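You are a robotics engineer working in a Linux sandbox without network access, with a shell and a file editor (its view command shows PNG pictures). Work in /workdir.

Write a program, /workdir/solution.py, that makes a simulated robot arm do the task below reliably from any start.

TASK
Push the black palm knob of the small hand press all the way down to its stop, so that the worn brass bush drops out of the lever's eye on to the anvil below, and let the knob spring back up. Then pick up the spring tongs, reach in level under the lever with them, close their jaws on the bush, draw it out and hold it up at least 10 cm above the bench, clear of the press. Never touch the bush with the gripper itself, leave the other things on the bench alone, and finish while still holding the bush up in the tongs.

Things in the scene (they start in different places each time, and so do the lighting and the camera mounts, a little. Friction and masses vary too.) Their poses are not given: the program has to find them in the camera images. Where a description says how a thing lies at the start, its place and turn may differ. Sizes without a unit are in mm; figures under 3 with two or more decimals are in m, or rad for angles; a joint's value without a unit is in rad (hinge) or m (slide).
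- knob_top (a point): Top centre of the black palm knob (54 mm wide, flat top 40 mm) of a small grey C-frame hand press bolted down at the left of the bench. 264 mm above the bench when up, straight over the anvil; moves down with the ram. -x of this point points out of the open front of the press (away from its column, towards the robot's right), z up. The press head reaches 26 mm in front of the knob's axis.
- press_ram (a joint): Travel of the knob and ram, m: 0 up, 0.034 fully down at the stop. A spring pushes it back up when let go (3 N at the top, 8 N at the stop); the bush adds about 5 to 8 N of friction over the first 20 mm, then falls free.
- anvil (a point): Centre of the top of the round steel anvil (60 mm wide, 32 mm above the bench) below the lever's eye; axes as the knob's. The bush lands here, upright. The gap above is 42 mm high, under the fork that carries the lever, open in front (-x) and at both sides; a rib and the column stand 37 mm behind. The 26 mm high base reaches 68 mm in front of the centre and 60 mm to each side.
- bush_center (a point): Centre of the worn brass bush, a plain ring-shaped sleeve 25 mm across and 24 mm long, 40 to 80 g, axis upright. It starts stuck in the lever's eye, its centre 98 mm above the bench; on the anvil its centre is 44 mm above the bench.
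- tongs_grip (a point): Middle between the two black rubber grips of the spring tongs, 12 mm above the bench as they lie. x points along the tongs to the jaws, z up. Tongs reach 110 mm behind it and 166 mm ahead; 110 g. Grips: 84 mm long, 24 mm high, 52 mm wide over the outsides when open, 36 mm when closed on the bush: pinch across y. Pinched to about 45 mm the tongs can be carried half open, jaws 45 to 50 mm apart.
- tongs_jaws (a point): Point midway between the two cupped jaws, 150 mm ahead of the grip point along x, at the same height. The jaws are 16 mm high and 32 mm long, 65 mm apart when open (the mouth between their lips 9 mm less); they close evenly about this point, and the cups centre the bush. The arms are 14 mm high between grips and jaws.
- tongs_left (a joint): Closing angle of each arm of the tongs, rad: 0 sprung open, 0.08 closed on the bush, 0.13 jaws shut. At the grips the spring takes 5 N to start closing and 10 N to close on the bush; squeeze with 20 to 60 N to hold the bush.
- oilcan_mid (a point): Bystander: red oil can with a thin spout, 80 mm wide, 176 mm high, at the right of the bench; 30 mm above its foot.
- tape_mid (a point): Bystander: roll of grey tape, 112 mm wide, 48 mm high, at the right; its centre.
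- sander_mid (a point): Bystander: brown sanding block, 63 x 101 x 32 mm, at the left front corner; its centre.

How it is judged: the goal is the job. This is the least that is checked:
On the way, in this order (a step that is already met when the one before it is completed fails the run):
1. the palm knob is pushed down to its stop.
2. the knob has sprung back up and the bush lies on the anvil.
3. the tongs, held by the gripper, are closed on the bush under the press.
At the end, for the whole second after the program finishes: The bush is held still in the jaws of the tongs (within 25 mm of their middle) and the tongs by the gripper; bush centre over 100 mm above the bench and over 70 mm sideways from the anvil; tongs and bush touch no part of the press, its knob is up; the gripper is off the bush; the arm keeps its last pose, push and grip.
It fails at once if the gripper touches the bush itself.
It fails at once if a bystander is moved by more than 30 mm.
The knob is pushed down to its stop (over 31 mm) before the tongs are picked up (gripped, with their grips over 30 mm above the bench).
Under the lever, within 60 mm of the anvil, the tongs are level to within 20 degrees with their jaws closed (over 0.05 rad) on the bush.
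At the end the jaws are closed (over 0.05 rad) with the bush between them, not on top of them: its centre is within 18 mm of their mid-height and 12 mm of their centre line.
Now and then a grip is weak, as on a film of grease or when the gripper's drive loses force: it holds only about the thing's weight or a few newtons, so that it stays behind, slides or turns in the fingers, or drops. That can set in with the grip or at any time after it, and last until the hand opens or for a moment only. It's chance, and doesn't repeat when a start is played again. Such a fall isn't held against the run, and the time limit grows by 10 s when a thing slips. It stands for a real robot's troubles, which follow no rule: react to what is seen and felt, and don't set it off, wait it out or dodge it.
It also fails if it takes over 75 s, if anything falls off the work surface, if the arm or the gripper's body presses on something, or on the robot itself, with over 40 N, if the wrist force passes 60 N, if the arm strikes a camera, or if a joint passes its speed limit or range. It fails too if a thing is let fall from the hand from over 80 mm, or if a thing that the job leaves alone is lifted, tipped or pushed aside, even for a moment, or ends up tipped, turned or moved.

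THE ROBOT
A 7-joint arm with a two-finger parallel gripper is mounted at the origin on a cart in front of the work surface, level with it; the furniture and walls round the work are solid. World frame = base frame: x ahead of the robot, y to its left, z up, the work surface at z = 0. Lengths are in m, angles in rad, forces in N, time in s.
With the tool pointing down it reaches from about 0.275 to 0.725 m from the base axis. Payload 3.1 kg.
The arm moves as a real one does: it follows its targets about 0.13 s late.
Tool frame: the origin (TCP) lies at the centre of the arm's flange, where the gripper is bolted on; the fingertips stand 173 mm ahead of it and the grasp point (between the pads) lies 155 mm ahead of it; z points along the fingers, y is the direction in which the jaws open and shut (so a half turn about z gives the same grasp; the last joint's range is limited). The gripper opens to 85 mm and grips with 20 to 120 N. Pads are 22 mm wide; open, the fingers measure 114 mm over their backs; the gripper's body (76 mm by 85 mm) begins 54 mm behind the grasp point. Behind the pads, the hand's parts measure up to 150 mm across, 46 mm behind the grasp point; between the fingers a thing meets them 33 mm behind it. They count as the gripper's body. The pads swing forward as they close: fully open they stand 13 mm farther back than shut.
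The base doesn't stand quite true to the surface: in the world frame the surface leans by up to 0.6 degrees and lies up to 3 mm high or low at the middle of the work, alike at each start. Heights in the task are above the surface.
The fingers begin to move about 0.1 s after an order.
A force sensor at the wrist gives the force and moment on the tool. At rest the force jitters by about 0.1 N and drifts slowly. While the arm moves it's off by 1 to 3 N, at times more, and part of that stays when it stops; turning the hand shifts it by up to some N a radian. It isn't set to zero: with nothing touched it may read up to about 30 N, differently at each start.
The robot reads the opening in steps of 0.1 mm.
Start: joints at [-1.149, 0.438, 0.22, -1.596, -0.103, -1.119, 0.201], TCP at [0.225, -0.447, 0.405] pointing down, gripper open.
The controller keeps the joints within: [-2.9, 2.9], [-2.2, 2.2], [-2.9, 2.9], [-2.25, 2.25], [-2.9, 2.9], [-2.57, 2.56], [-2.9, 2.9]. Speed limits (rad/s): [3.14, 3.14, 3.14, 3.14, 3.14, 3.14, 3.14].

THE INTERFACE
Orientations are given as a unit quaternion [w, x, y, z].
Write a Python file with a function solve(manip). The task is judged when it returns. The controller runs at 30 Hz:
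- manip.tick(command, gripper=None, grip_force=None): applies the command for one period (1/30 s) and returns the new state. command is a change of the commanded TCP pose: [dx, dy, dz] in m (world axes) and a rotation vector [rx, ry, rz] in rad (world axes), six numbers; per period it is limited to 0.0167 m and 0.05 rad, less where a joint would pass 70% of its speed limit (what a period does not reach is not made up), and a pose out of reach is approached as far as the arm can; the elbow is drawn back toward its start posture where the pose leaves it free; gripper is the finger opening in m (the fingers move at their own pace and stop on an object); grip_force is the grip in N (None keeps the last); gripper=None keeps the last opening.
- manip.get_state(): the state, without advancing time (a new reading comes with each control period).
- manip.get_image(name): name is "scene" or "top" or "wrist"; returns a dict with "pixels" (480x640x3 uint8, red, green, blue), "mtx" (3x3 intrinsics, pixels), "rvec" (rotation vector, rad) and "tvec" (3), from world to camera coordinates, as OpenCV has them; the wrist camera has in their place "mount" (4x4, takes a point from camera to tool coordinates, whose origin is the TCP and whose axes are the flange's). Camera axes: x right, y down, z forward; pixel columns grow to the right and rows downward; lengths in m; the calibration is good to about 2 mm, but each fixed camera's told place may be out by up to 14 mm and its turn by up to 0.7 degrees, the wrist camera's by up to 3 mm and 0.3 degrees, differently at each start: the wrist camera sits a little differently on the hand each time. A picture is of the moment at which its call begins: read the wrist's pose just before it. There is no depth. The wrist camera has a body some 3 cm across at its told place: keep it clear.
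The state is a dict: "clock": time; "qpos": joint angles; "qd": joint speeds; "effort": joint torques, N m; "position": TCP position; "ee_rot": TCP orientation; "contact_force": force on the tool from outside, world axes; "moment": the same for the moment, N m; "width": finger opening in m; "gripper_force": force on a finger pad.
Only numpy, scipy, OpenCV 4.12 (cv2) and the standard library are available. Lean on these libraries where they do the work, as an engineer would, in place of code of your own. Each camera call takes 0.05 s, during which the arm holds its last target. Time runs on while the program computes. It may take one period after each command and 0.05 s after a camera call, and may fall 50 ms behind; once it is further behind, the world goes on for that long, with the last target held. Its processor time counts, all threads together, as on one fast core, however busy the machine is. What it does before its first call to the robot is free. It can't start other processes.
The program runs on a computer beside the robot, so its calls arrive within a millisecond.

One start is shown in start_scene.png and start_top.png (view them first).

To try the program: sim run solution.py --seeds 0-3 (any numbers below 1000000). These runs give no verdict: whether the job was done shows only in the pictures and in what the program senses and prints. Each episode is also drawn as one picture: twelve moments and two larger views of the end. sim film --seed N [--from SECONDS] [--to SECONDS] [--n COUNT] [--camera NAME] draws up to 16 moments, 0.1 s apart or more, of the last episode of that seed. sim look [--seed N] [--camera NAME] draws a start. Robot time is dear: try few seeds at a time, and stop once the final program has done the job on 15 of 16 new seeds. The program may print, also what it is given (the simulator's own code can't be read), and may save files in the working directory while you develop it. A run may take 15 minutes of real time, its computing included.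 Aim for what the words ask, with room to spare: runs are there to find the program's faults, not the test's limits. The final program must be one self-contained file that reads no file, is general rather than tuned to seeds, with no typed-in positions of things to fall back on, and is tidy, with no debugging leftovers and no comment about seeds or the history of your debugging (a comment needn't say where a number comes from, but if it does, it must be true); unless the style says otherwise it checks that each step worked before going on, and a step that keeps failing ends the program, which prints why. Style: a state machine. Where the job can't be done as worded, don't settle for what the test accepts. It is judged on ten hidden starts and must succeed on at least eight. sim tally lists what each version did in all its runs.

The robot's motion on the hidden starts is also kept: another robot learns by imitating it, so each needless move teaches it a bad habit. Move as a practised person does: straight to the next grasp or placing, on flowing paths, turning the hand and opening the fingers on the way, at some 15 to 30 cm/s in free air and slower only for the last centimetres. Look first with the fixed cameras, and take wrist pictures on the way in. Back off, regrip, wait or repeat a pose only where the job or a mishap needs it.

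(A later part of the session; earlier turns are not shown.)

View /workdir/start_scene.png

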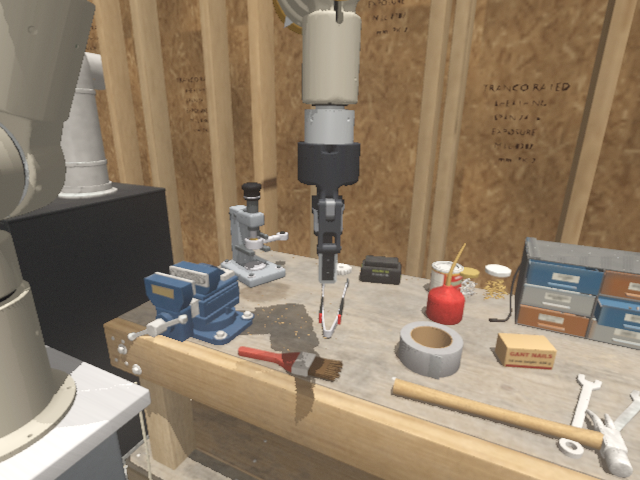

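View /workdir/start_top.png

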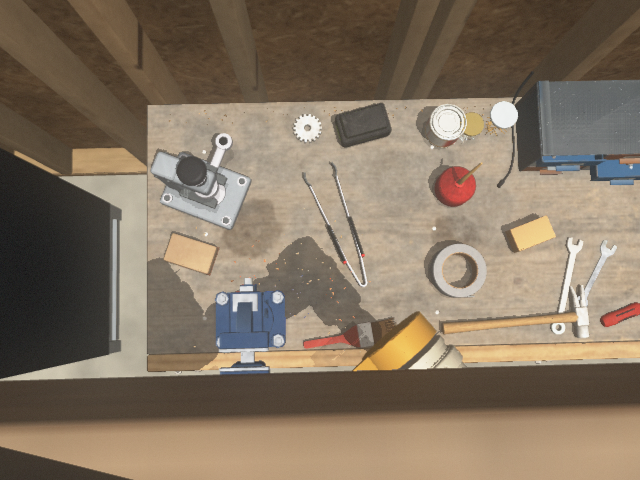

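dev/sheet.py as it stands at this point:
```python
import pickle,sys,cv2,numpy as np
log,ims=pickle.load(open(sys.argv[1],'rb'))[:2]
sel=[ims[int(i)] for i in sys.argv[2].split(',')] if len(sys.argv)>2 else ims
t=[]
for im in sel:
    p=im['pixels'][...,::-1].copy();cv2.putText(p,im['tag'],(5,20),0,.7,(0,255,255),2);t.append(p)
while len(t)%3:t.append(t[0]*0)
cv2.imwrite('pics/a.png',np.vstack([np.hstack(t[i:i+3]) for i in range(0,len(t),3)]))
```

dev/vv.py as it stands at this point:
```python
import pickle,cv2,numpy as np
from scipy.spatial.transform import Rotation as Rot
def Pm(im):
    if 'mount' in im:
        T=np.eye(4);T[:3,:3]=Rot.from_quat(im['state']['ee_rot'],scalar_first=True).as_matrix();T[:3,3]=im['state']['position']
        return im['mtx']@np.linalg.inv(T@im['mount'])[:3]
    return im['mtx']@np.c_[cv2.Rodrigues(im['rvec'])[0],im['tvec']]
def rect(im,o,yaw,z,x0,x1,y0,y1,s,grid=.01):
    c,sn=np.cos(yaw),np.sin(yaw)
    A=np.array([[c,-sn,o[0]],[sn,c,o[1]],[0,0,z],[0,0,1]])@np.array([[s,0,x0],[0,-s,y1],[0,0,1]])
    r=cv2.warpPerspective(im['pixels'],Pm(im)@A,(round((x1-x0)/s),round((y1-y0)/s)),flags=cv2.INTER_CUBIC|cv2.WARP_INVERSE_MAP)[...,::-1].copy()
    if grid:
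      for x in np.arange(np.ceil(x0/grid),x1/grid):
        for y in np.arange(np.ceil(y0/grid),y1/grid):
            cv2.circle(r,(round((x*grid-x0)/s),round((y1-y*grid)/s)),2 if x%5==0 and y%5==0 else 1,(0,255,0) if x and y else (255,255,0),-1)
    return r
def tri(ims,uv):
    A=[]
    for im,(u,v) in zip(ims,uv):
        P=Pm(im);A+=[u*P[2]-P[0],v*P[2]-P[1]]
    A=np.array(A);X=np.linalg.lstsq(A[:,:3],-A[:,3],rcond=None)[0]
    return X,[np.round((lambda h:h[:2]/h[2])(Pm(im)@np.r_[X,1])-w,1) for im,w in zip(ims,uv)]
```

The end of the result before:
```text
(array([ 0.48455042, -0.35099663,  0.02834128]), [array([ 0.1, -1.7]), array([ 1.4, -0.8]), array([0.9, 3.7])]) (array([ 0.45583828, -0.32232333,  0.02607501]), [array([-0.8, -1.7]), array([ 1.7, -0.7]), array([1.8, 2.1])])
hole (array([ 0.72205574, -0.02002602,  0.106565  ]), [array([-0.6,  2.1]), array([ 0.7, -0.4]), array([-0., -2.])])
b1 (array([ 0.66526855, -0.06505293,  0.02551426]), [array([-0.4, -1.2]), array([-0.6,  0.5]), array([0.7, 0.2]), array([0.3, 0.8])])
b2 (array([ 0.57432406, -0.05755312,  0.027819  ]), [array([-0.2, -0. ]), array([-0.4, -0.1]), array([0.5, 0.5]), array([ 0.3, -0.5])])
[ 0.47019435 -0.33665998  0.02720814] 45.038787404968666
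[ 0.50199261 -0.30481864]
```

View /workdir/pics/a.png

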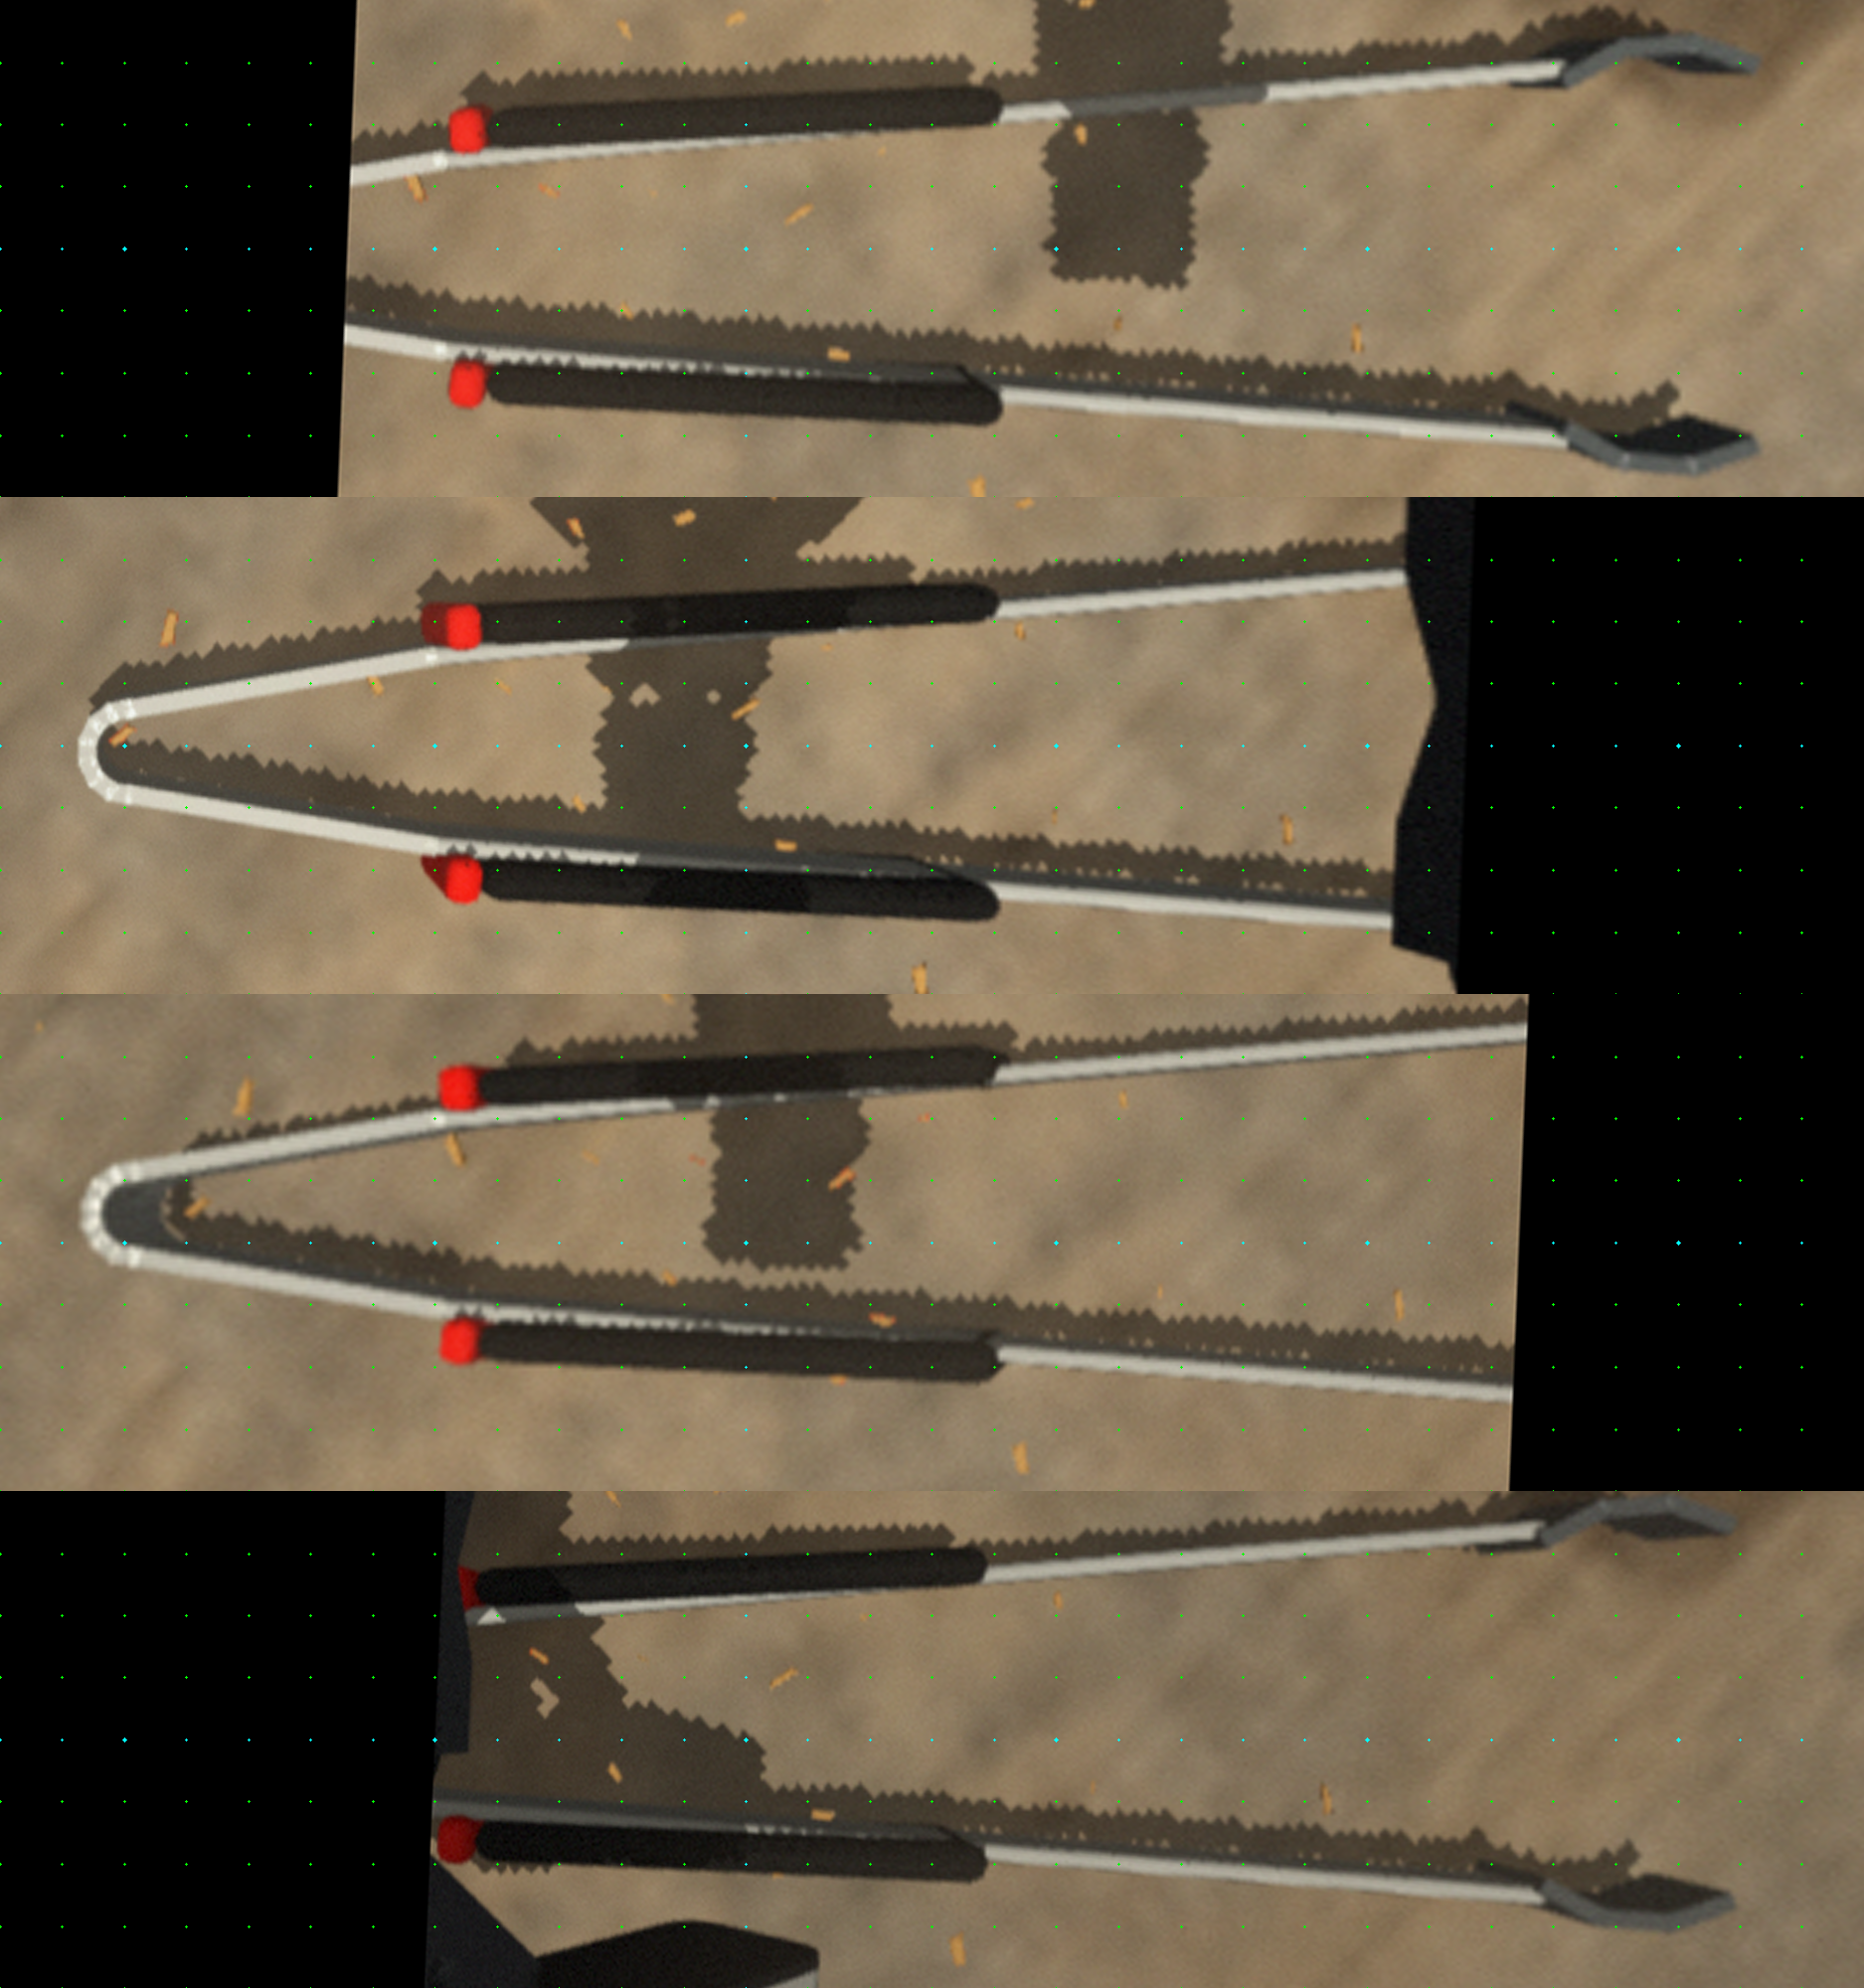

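```bash
cd /workdir; cat > dev/e2_body.py <<'E'
def solve(m):
    a=A(m);r=np.radians
    k=np.array([.624,-.011,.264]);py=r(85)
    off=np.array([0,.002,-.002])
    a.go([.47,-.25,.1],down(r(-140)),1.5)
    a.go([.47,-.25,.1],down(r(-195)),1.5);a.wait(.4);a.snap('lim')
    a.go([.47,-.25,.1],down(r(-140)),1.5)
    a.go([.5,-.15,.33],down(r(-110)),1.5,g=0)
    a.go(k+[0,0,.045],down(r(-100)),1.2,g=0);a.wait(.4);a.snap('above')
    f0=a.s['contact_force'].copy()
    for i in range(90):
        a.step(a.p+[0,0,-.001],a.R)
        f=a.s['contact_force']-f0
        if i%2==0 or f[2]>14:print(i,round((a.p[2]-.173)*1e3,1),round((a.s['position'][2]-.173)*1e3,1),np.round(f,1))
        if f[2]>22:break
    for i in range(6):
        a.step(a.p,a.R);print(round((a.s['position'][2]-.173)*1e3,1),np.round(a.s['contact_force']-f0,1))
    a.snap('down','scene')
    a.go(k+[0,0,.035],down(r(-100)),.8)
    u=np.array([np.cos(py),np.sin(py),0])
    a.go(k-u*.1+[0,0,.0],down(r(-100)),.8,g=.075);a.wait(.2);a.snap('b1')
    a.go(k-u*.13+[0,0,-.08],down(r(-105)),.6);a.wait(.2);a.snap('b2')
    a.go(k-u*.16+[0,0,-.04],down(r(-105)),.6);a.wait(.2);a.snap('b3')
    g=np.array([.5025,-.3055,.012]);ty=r(43)
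    a.go(g+[0,0,.06],down(ty-np.pi),1.2);a.wait(.3);a.snap('t1')
    a.go(g+[0,0,.009]+off,down(ty-np.pi),.8);a.wait(.3);a.snap('t2')
    for i in range(20):
        a.step(a.p,a.R,.045,40);print(a.s['width'],round(a.s['gripper_force'],1),np.round(a.s['contact_force'],1),np.round(a.s['moment'],3))
    a.snap('g')
    a.go(g+[0,0,.041]+off,down(ty-np.pi),.6);a.wait(.3);a.snap('lift');print(np.round(a.s['contact_force'],1),np.round(a.s['moment'],3))
    ay=r(75);u=np.array([np.cos(ay),np.sin(ay),0]);b=np.r_[k[:2],.053]+off
    a.go(b-u*.22,down(ay-np.pi),1);a.wait(.3);a.snap('pre');a.snap('pre','scene')
    a.go(b-u*.15,down(ay-np.pi),1);a.wait(.3);a.snap('in');a.snap('in','top')
    for i in range(20):
        a.step(a.p,a.R,.0,40);print(a.s['width'],round(a.s['gripper_force'],1),np.round(a.s['contact_force'],1),np.round(a.s['moment'],3))
    a.snap('cl')
    a.go(b-u*.15+[0,0,.005],down(ay-np.pi),.3)
    a.go(b-u*.24+[0,0,.005],down(ay-np.pi),.8)
    a.go(b-u*.26+[0,0,.09],down(ay-np.pi),.8);a.wait(.5);a.snap('end');a.snap('end','scene');a.snap('end','top');print(np.round(a.s['contact_force'],1),np.round(a.s['moment'],3))
    a.save('e2.pkl')
E
cat dev/lib.py dev/e2_body.py > dev/e2.py; sim run dev/e2.py --seeds 1; python dev/sheet.py data/e2.pkl 2,3,4,5,7,8,9,11,12,15,16,17
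```

View /workdir/pics/a.png

```text
seed 1: ran (25.87 s)
  peaks (forces smoothed over 0.04 s; joint_speed as a share of its limit): {'wrist_N': 41.25, 'joint_speed': 0.59}
  printed:
    lim wrist err [ 0.5 -2.   2.1] [ 0.11  0.28 -0.03] q [-0.28  0.85 -0.2  -1.44  0.2  -0.87  2.86] w 0.085408 gf 0.0
    above wrist err [ 0.7 -1.3  1.9] [-0.3   0.07  0.  ] q [-0.18  0.65  0.5  -1.04 -0.3  -1.52  2.  ] w 0.0 gf 0.0
    0 290.0 293.1 [ 0.1 -0.1 -0. ]
    2 288.0 293.2 [ 0.1  0.1 -0.1]
    4 286.0 293.1 [-0.3 -0.1  0.1]
    6 284.0 292.2 [ 0.1 -0.4  0.6]
    8 282.0 289.5 [ 0.5 -0.3  0.4]
    10 280.0 286.4 [ 0.1 -0.1 -0.4]
    12 278.0 283.9 [-0.2 -0.1 -0.1]
    14 276.0 281.8 [-0.1  0.2 -0.1]
    16 274.0 279.8 [-0.2 -0.1  0. ]
    18 272.0 277.7 [ 0.3 -0.3 -0.1]
    20 270.0 275.6 [ 0.1 -0.3 -0. ]
    22 268.0 273.6 [-0.1 -0.4  0.2]
    24 266.0 271.5 [-0.2 -0.1 -0.3]
    26 264.0 269.5 [ 0.  -0.3 -0.1]
    28 262.0 267.5 [ 0.1 -0.2  0. ]
    30 260.0 265.5 [-0.1 -0.2  0.3]
    32 258.0 263.7 [-0.5  0.3  3.5]
    34 256.0 261.9 [-1.   0.2  3.6]
    36 254.0 260.0 [-2.5  0.9  9.5]
    38 252.0 258.6 [-3.1  0.8  9.8]
    40 250.0 256.5 [-3.   1.1 10. ]
    42 248.0 254.6 [-3.3  0.8 10.3]
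    44 246.0 252.6 [-3.2  1.1 10.8]
    46 244.0 250.6 [-3.1  0.7 10.9]
    48 242.0 248.6 [-3.2  0.8 11.3]
    50 240.0 246.7 [-3.6  0.6 11.9]
    52 238.0 244.7 [-3.4  0.8 11.6]
    54 236.0 242.7 [-3.5  0.9 11.4]
    56 234.0 240.6 [-2.6  0.4  6.8]
    58 232.0 238.1 [-1.7  0.3  6.7]
    60 230.0 236.1 [-1.8  0.   7.5]
    62 228.0 234.1 [-2.2  0.4  8. ]
    64 226.0 232.2 [-2.2  0.   8.2]
    66 224.0 230.6 [-6.   2.7 29.7]
    230.6 [-6.4  3.  24.4]
    230.5 [-9.4  3.1 36.9]
    230.5 [-10.1   3.9  35.3]
    230.5 [-11.1   4.3  37.8]
    230.5 [-11.7   4.2  39.4]
    230.5 [-11.4   3.7  38.4]
    down scene err [ 0.1 -1.7  6.5] [-0.47 -0.05 -0.04] q [-0.15  0.69  0.42 -1.16 -0.28 -1.35  1.99] w 0.0 gf 19.1
    b1 wrist err [ 0.6 -1.5  2.3] [-0.35  0.06 -0.05] q [-0.3   0.68  0.42 -1.11 -0.27 -1.4   1.82] w 0.074936 gf 0.0
    b2 wrist err [ 0.6 -1.1  1.9] [-0.21  0.16  0.03] q [-0.33  0.77  0.36 -1.21 -0.27 -1.21  1.86] w 0.074936 gf 0.0
    b3 wrist err [ 0.4 -1.9  1.3] [-0.31  0.13 -0.09] q [-0.38  0.74  0.39 -1.13 -0.27 -1.32  1.81] w 0.074936 gf 0.0
    t1 wrist err [ 0.3 -2.2  3.1] [-0.23  0.2  -0.22] q [-0.55  0.86  0.17 -1.41 -0.17 -0.88  2.06] w 0.074936 gf 0.0
    t2 wrist err [ 0.7 -1.5  1.7] [-0.21  0.3  -0.01] q [-0.56  0.94  0.18 -1.44 -0.22 -0.78  2.1 ] w 0.074936 gf 0.0
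    0.074936 0.0 [-1.3 -7.2 -3.2] [-0.013 -0.034  0.102]
    0.074936 0.0 [-1.3 -7.2 -3.3] [-0.003 -0.033  0.1  ]
    0.074936 0.0 [-1.3 -7.  -3.3] [ 0.009 -0.033  0.097]
    0.071536 0.0 [-1.3 -7.2 -3.2] [-0.003 -0.043  0.109]
    0.066912 0.0 [-1.4 -7.1 -3. ] [-0.011 -0.034  0.096]
    0.062152 0.0 [-1.3 -7.3 -3.1] [-0.011 -0.038  0.098]
    0.057256 0.0 [-1.6 -7.2 -3.3] [-0.01  -0.025  0.096]
    0.05236 2.1 [-3.  -5.7 -0.6] [0.106 0.042 0.099]
    0.047328 10.0 [-2.1 -5.8 11. ] [0.289 0.184 0.057]
    0.045424 11.2 [-0.4 -4.5 13. ] [ 0.544 -0.274  0.149]
    0.045288 12.5 [-2.8 -4.1 18.9] [0.677 0.357 0.124]
    0.045288 12.4 [-2.4 -4.1 14.7] [0.662 0.233 0.126]
    0.045288 12.8 [-3.2 -3.1 19.7] [0.885 0.414 0.128]
    0.045288 12.7 [-3.5 -3.  18.3] [0.879 0.438 0.139]
    0.045288 12.9 [-3.7 -2.9 20.6] [0.926 0.491 0.128]
    0.045288 12.9 [-3.2 -2.8 21.1] [0.946 0.432 0.131]
    0.045288 13.0 [-3.4 -2.7 22.7] [0.979 0.446 0.125]
    0.045288 13.1 [-3.5 -2.4 23.6] [1.006 0.467 0.122]
    0.045288 13.1 [-3.6 -2.2 24.6] [1.057 0.492 0.118]
    0.045288 9.5 [-1.5 -5.6 13.5] [0.299 0.071 0.27 ]
    g wrist err [ 1.  -2.   1.6] [-0.27  0.29  0.07] q [-0.56  0.94  0.19 -1.44 -0.23 -0.78  2.1 ] w 0.045288 gf 9.5
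    lift wrist err [ 0.4 -1.8  1.5] [-0.18  0.28 -0.03] q [-0.58  0.88  0.21 -1.45 -0.23 -0.84  2.1 ] w 0.045152 gf 6.6
    [-1.5 -7.1 -4.3] [-0.01  -0.042  0.1  ]
    pre wrist err [ 1.  -1.4  2.3] [-0.35  0.06  0.13] q [-0.49  0.89  0.35 -1.42 -0.36 -0.89  1.8 ] w 0.045152 gf 6.6
    pre scene err [ 1.  -1.8  2.3] [-0.35  0.06  0.13] q [-0.48  0.89  0.34 -1.42 -0.36 -0.89  1.8 ] w 0.045152 gf 6.6
    in wrist err [-1.  -2.2  0.9] [-0.32  0.33 -0.13] q [-0.35  0.89  0.31 -1.42 -0.32 -0.88  1.89] w 0.045152 gf 6.6
    in top err [-1.  -2.1  1. ] [-0.32  0.33 -0.13] q [-0.35  0.89  0.31 -1.42 -0.32 -0.88  1.89] w 0.045152 gf 6.6
    0.045152 6.6 [-0.2 -7.5 -4.2] [ 0.02  -0.023  0.064]
    0.045152 6.6 [-0.1 -7.7 -4.2] [ 0.02  -0.034  0.065]
    0.045152 6.6 [-0.4 -7.6 -4.3] [ 0.018 -0.03   0.06 ]
    0.041616 7.7 [-0.3 -7.6 -4.4] [ 0.011 -0.009  0.041]
    0.036856 11.6 [ 0.6 -8.  -4.7] [-0.042 -0.24  -0.215]
    0.034408 39.6 [-2.1 -7.4 -3.9] [0.072 0.138 0.036]
    0.034408 39.8 [-1.1 -7.5 -3.8] [0.023 0.054 0.082]
    0.034408 39.8 [-0.5 -7.6 -4.2] [ 0.056 -0.     0.082]
    0.034408 39.8 [-0.7 -7.6 -4.3] [0.034 0.017 0.067]
    0.034408 39.8 [-0.2 -7.6 -4.3] [0.016 0.017 0.086]
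    0.034408 39.8 [-0.6 -7.5 -4.3] [0.017 0.033 0.083]
    0.034408 39.8 [-0.5 -7.6 -4.4] [0.005 0.019 0.073]
    0.034408 39.8 [-0.5 -7.6 -4.4] [0.001 0.014 0.084]
    0.034408 39.8 [-0.5 -7.5 -4.6] [-0.012  0.024  0.076]
    0.034408 39.8 [-0.4 -7.4 -4.6] [-0.017  0.012  0.078]
    0.034408 39.8 [-0.4 -7.5 -4.5] [-0.02   0.015  0.076]
    0.034408 39.8 [-0.5 -7.6 -4.7] [-0.037  0.025  0.066]
    0.034408 39.8 [-0.5 -7.4 -4.8] [-0.039  0.016  0.07 ]
    0.034408 39.7 [-0.4 -7.4 -5. ] [-0.059  0.009  0.072]
    0.034408 39.7 [-0.5 -7.5 -5. ] [-0.061  0.012  0.061]
    cl wrist err [ 0.7 -2.   3. ] [-0.37  0.03 -0.05] q [-0.34  0.89  0.3  -1.42 -0.31 -0.88  1.88] w 0.034408 gf 39.7
    end wrist err [ 0.6 -1.8  1.7] [-0.3   0.11 -0.03] q [-0.53  0.78  0.33 -1.32 -0.27 -1.08  1.67] w 0.034408 gf 39.8
    end scene err [ 0.6 -1.8  1.7] [-0.3   0.11 -0.03] q [-0.53  0.78  0.33 -1.32 -0.27 -1.08  1.67] w 0.034408 gf 39.8
    end top err [ 0.6 -1.8  1.7] [-0.3   0.11 -0.03] q [-0.53  0.78  0.33 -1.32 -0.27 -1.08  1.67] w 0.034408 gf 39.8
    [-0.3 -7.5 -5.1] [-0.094  0.01   0.058]
seed 1 drawn, picture: /workdir/pics/film_8_1.png
1 run
```

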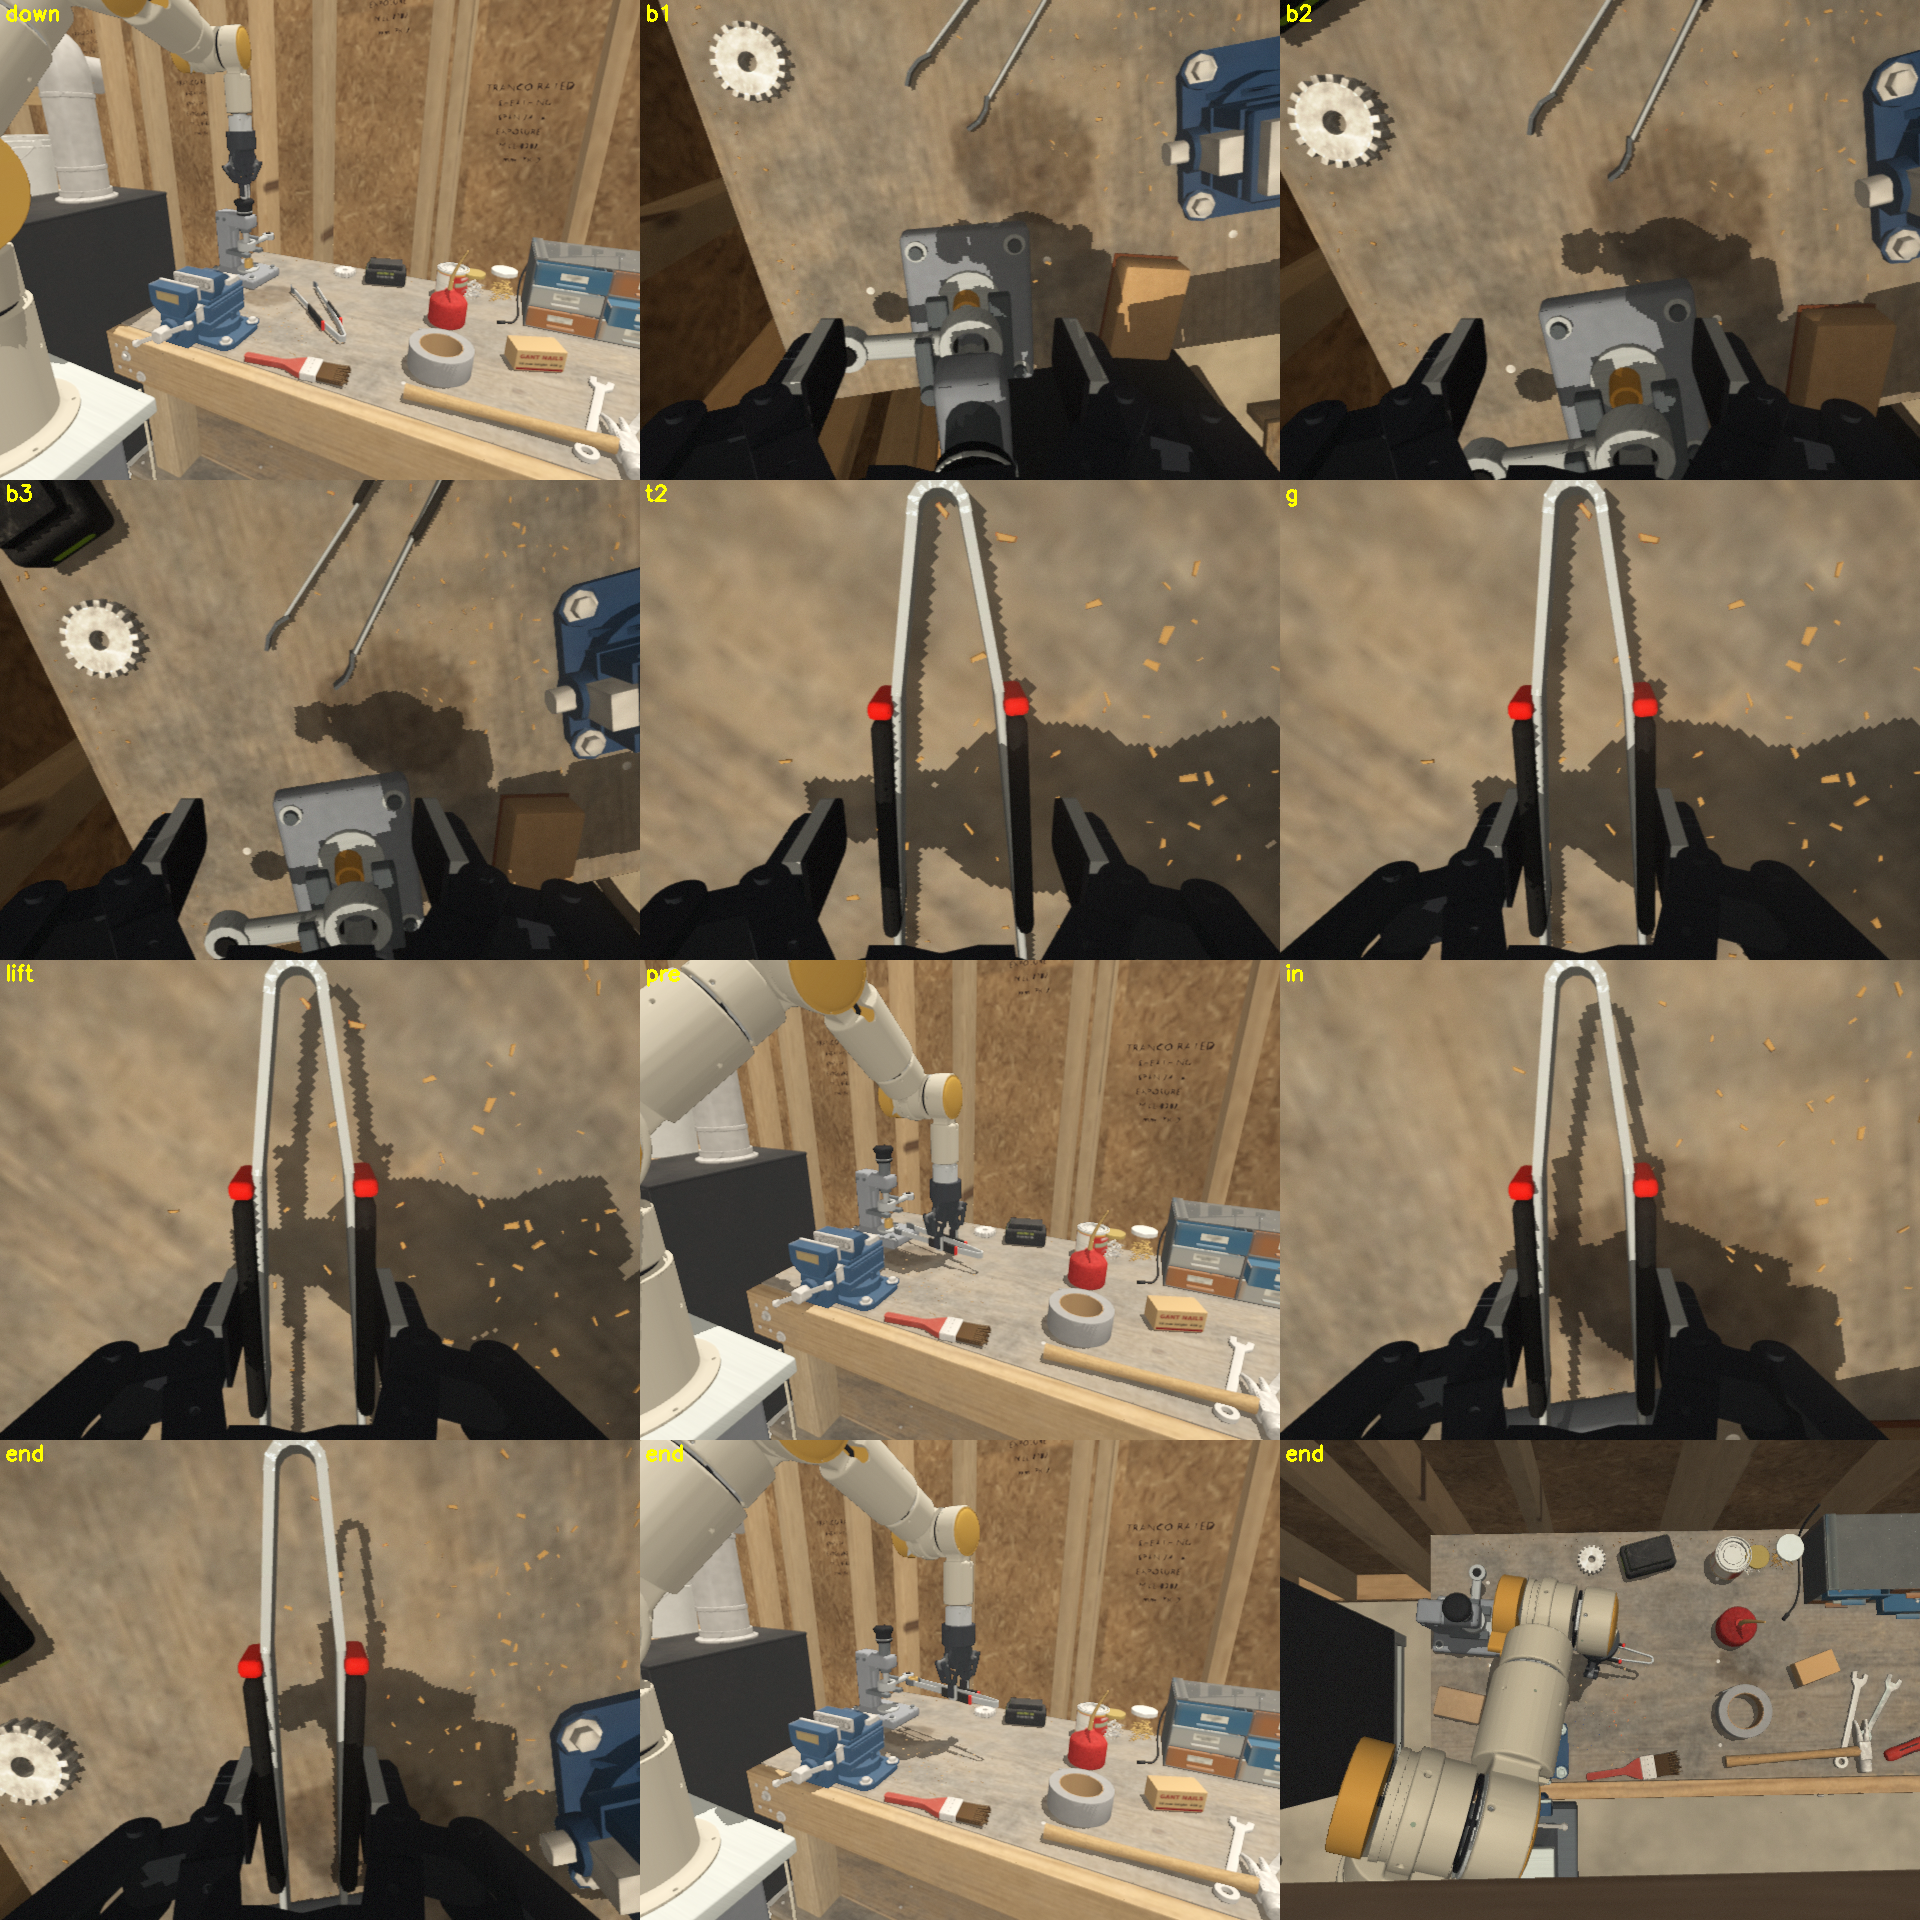

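```bash
cd /workdir; cat > dev/k.py <<'E'
from vv import *
from scipy.optimize import least_squares
L=[pickle.load(open(f'data/e{i}.pkl','rb'))[0] for i in (1,2)]
for log in L:
    t=np.array([s['clock'] for s in log]);p=np.array([s['position'] for s in log]);c=np.array([s['cp'] for s in log])
    for d in (.07,.08,.09,.1,.11,.12,.13):
        e=p-np.c_[[np.interp(t-d,t,c[:,k]) for k in range(3)]].T
        print(d,np.round(e.mean(0)*1e3,1),np.round(e.std(0)*1e3,2),np.round(abs(e-e.mean(0)).max(0)*1e3,1))
log=L[0]+L[1];q=np.array([s['qpos'] for s in log])[::5];p=np.array([s['position'] for s in log])[::5]
def fk(x,sg):
    R=Rot.identity(len(q));P=np.zeros((len(q),3))
    for j,ax in enumerate('zyzyzyz'):
        R=R*Rot.from_euler(ax,q[:,j]*sg[j]);P=P+R.apply(x[3*j:3*j+3])
    return P
for sg in ([1,1,1,-1,1,1,1],[1,1,1,-1,1,-1,1]):
    r=least_squares(lambda x:np.r_[(fk(x,sg)-p).ravel(),x*1e-3],np.zeros(21));print(sg,np.std(r.fun),np.round(r.x.reshape(7,3),3).tolist())
ims=pickle.load(open('data/e2.pkl','rb'))[1];I={i['tag']:i for i in ims if i['name']=='wrist'}
o=[.624,-.011];y=np.radians(85.3)
ims=pickle.load(open('data/e1.pkl','rb'))[1];J={i['tag']:i for i in ims if i['name']=='wrist'}
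cv2.imwrite('pics/a.png',np.vstack([np.hstack([rect(im,o,y,z,-.09,.06,-.13,.08,.00025) for im,z in row]) for row in (((I['b2'],.032),(J['t5'],.028),(J['back'],.028)),((I['above'],.258),(J['above'],.258),(J['above'],.108)))]))
E
python dev/k.py
```

View /workdir/pics/a.png

```text
0.07 [-0.6 -2.5  2.2] [3.78 3.88 3.07] [11.6 10.7 10. ]
0.08 [-0.4 -2.4  2.1] [3.18 3.15 2.67] [9.8 9.5 8.5]
0.09 [-0.2 -2.3  2. ] [2.58 2.43 2.29] [8.  8.2 7. ]
0.1 [-0.  -2.2  1.9] [2.   1.74 1.92] [6.3 7.  5.5]
0.11 [ 0.2 -2.1  1.8] [1.46 1.11 1.59] [5.1 6.  4. ]
0.12 [ 0.4 -2.   1.7] [1.01 0.75 1.31] [4.4 5.  3.1]
0.13 [ 0.5 -1.9  1.5] [0.84 1.   1.14] [3.8 4.  3.4]
0.07 [-0.4 -2.3  2.3] [3.45 3.89 4.92] [13.7 11.2 15. ]
0.08 [-0.3 -2.2  2.3] [2.9  3.22 4.25] [11.5  9.9 13.1]
0.09 [-0.1 -2.1  2.3] [2.37 2.56 3.6 ] [ 9.3  8.5 11.3]
0.1 [ 0.  -2.   2.2] [1.85 1.95 2.98] [7.  7.1 9.4]
0.11 [ 0.1 -2.   2.2] [1.38 1.43 2.42] [4.8 5.9 7.6]
0.12 [ 0.3 -1.9  2.1] [1.02 1.14 1.96] [3.4 4.7 6.6]
0.13 [ 0.4 -1.8  2.1] [0.91 1.24 1.71] [3.3 3.7 5.5]
[1, 1, 1, -1, 1, 1, 1] 0.003557252357674889 [[-0.034, 0.051, 0.313], [-0.015, 0.051, 0.198], [0.009, -0.044, 0.198], [-0.086, -0.044, 0.256], [0.265, -0.036, 0.256], [-0.126, -0.036, 0.024], [0.002, -0.003, 0.024]]
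[1, 1, 1, -1, 1, -1, 1] 1.9755738622313343e-05 [[-0.0, 0.06, 0.366], [-0.0, 0.06, 0.208], [0.0, -0.05, 0.208], [-0.0, -0.05, 0.163], [0.0, -0.037, 0.163], [-0.0, -0.037, 0.093], [0.0, 0.0, 0.093]]
```

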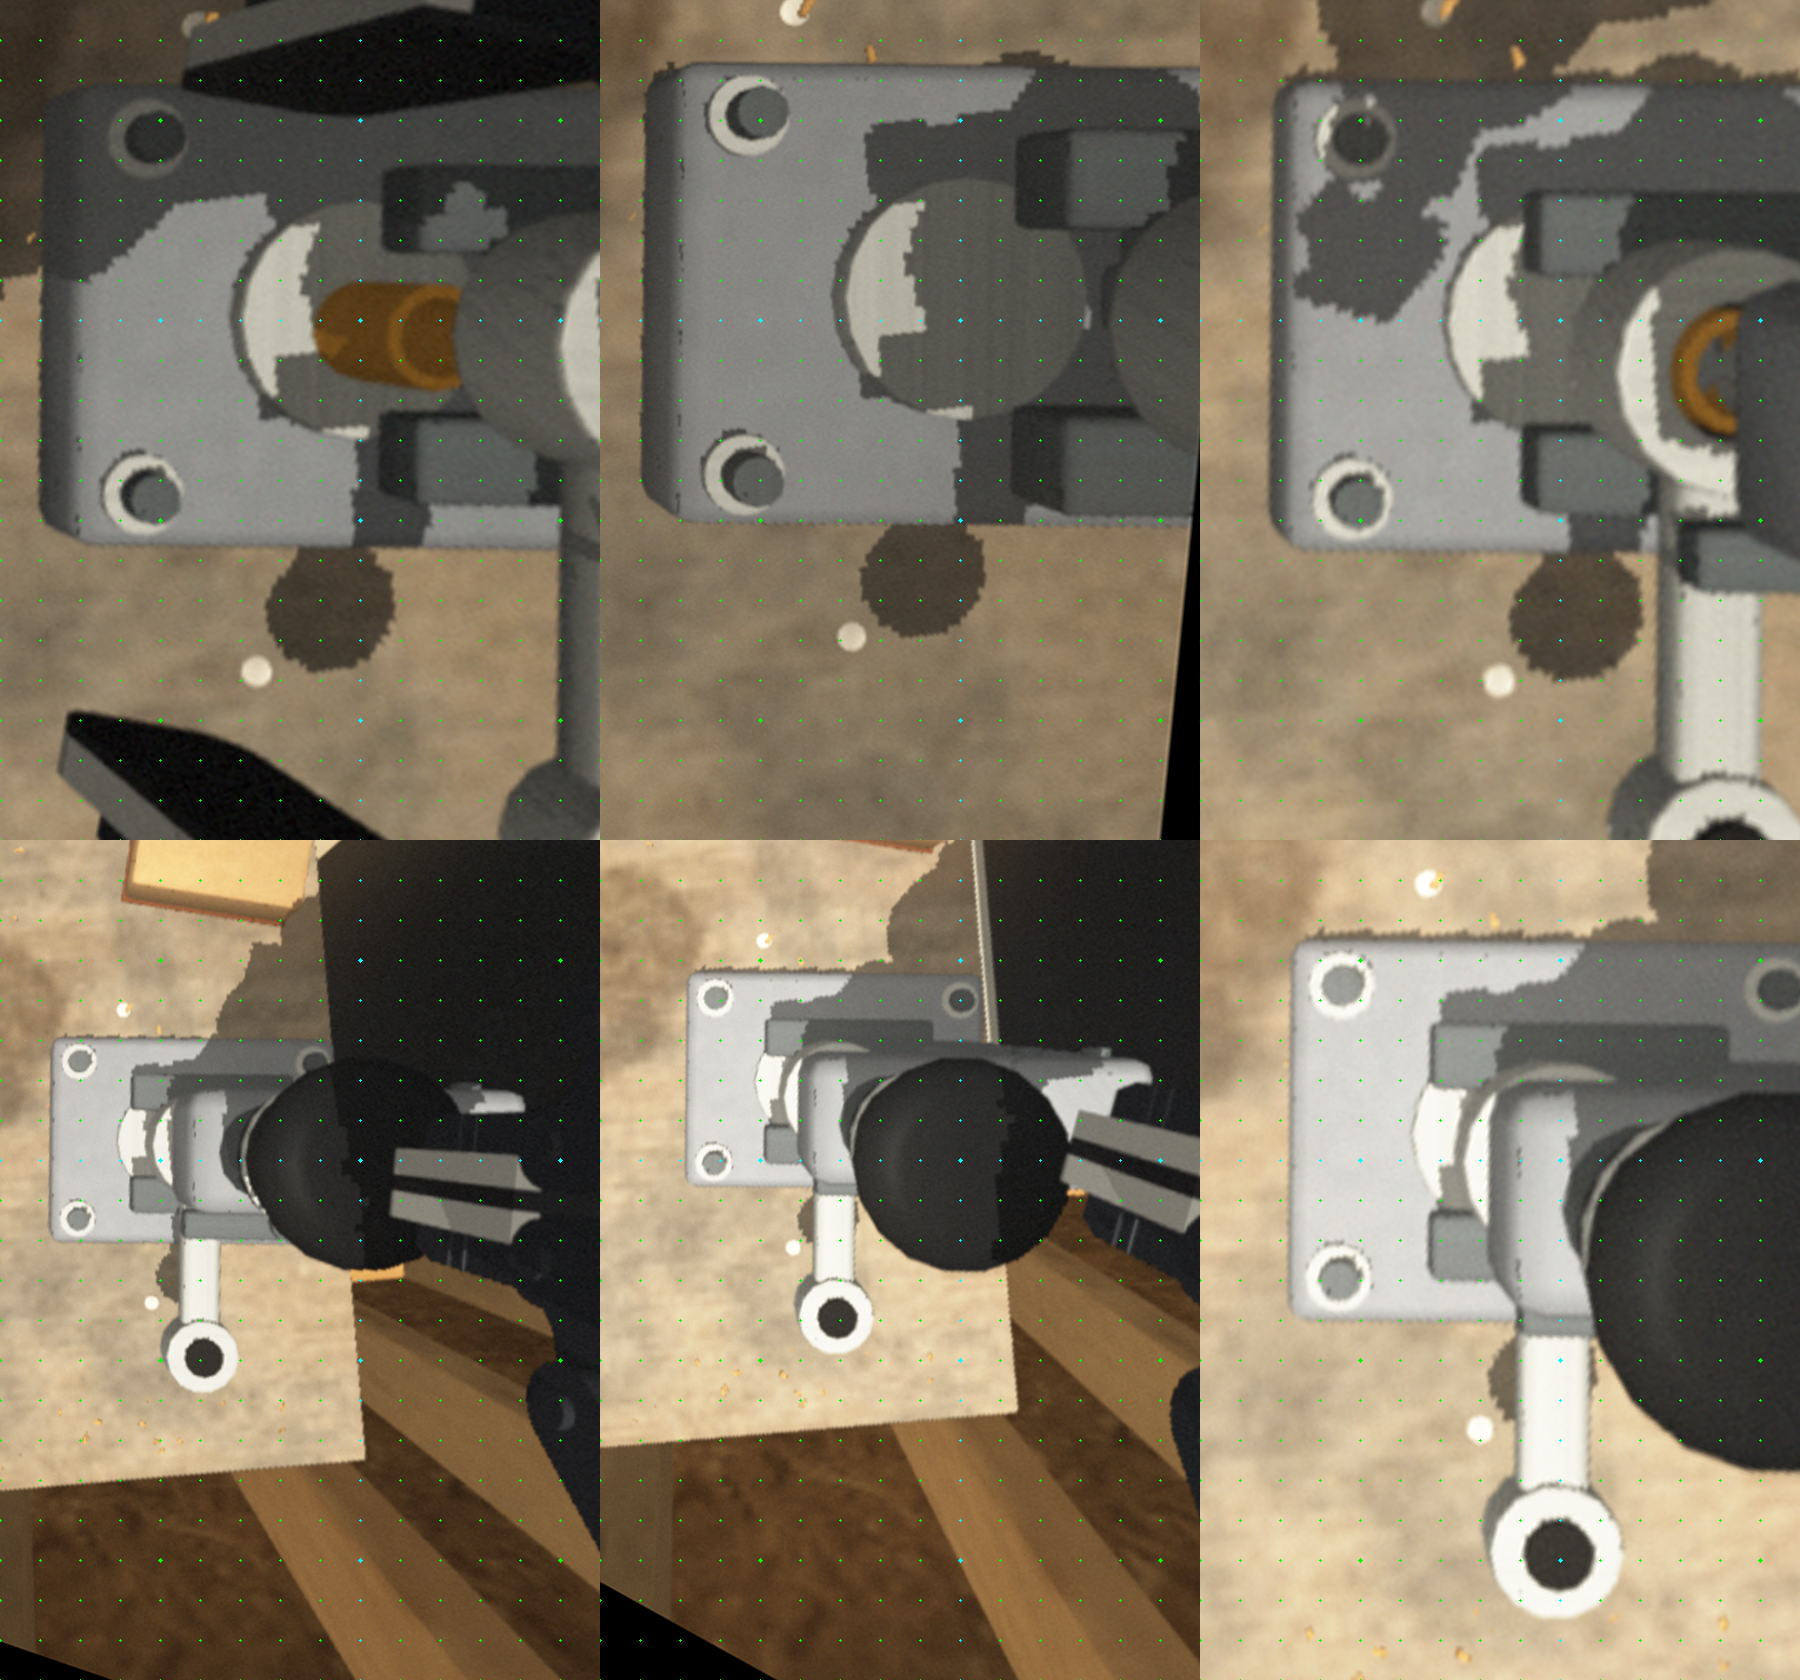

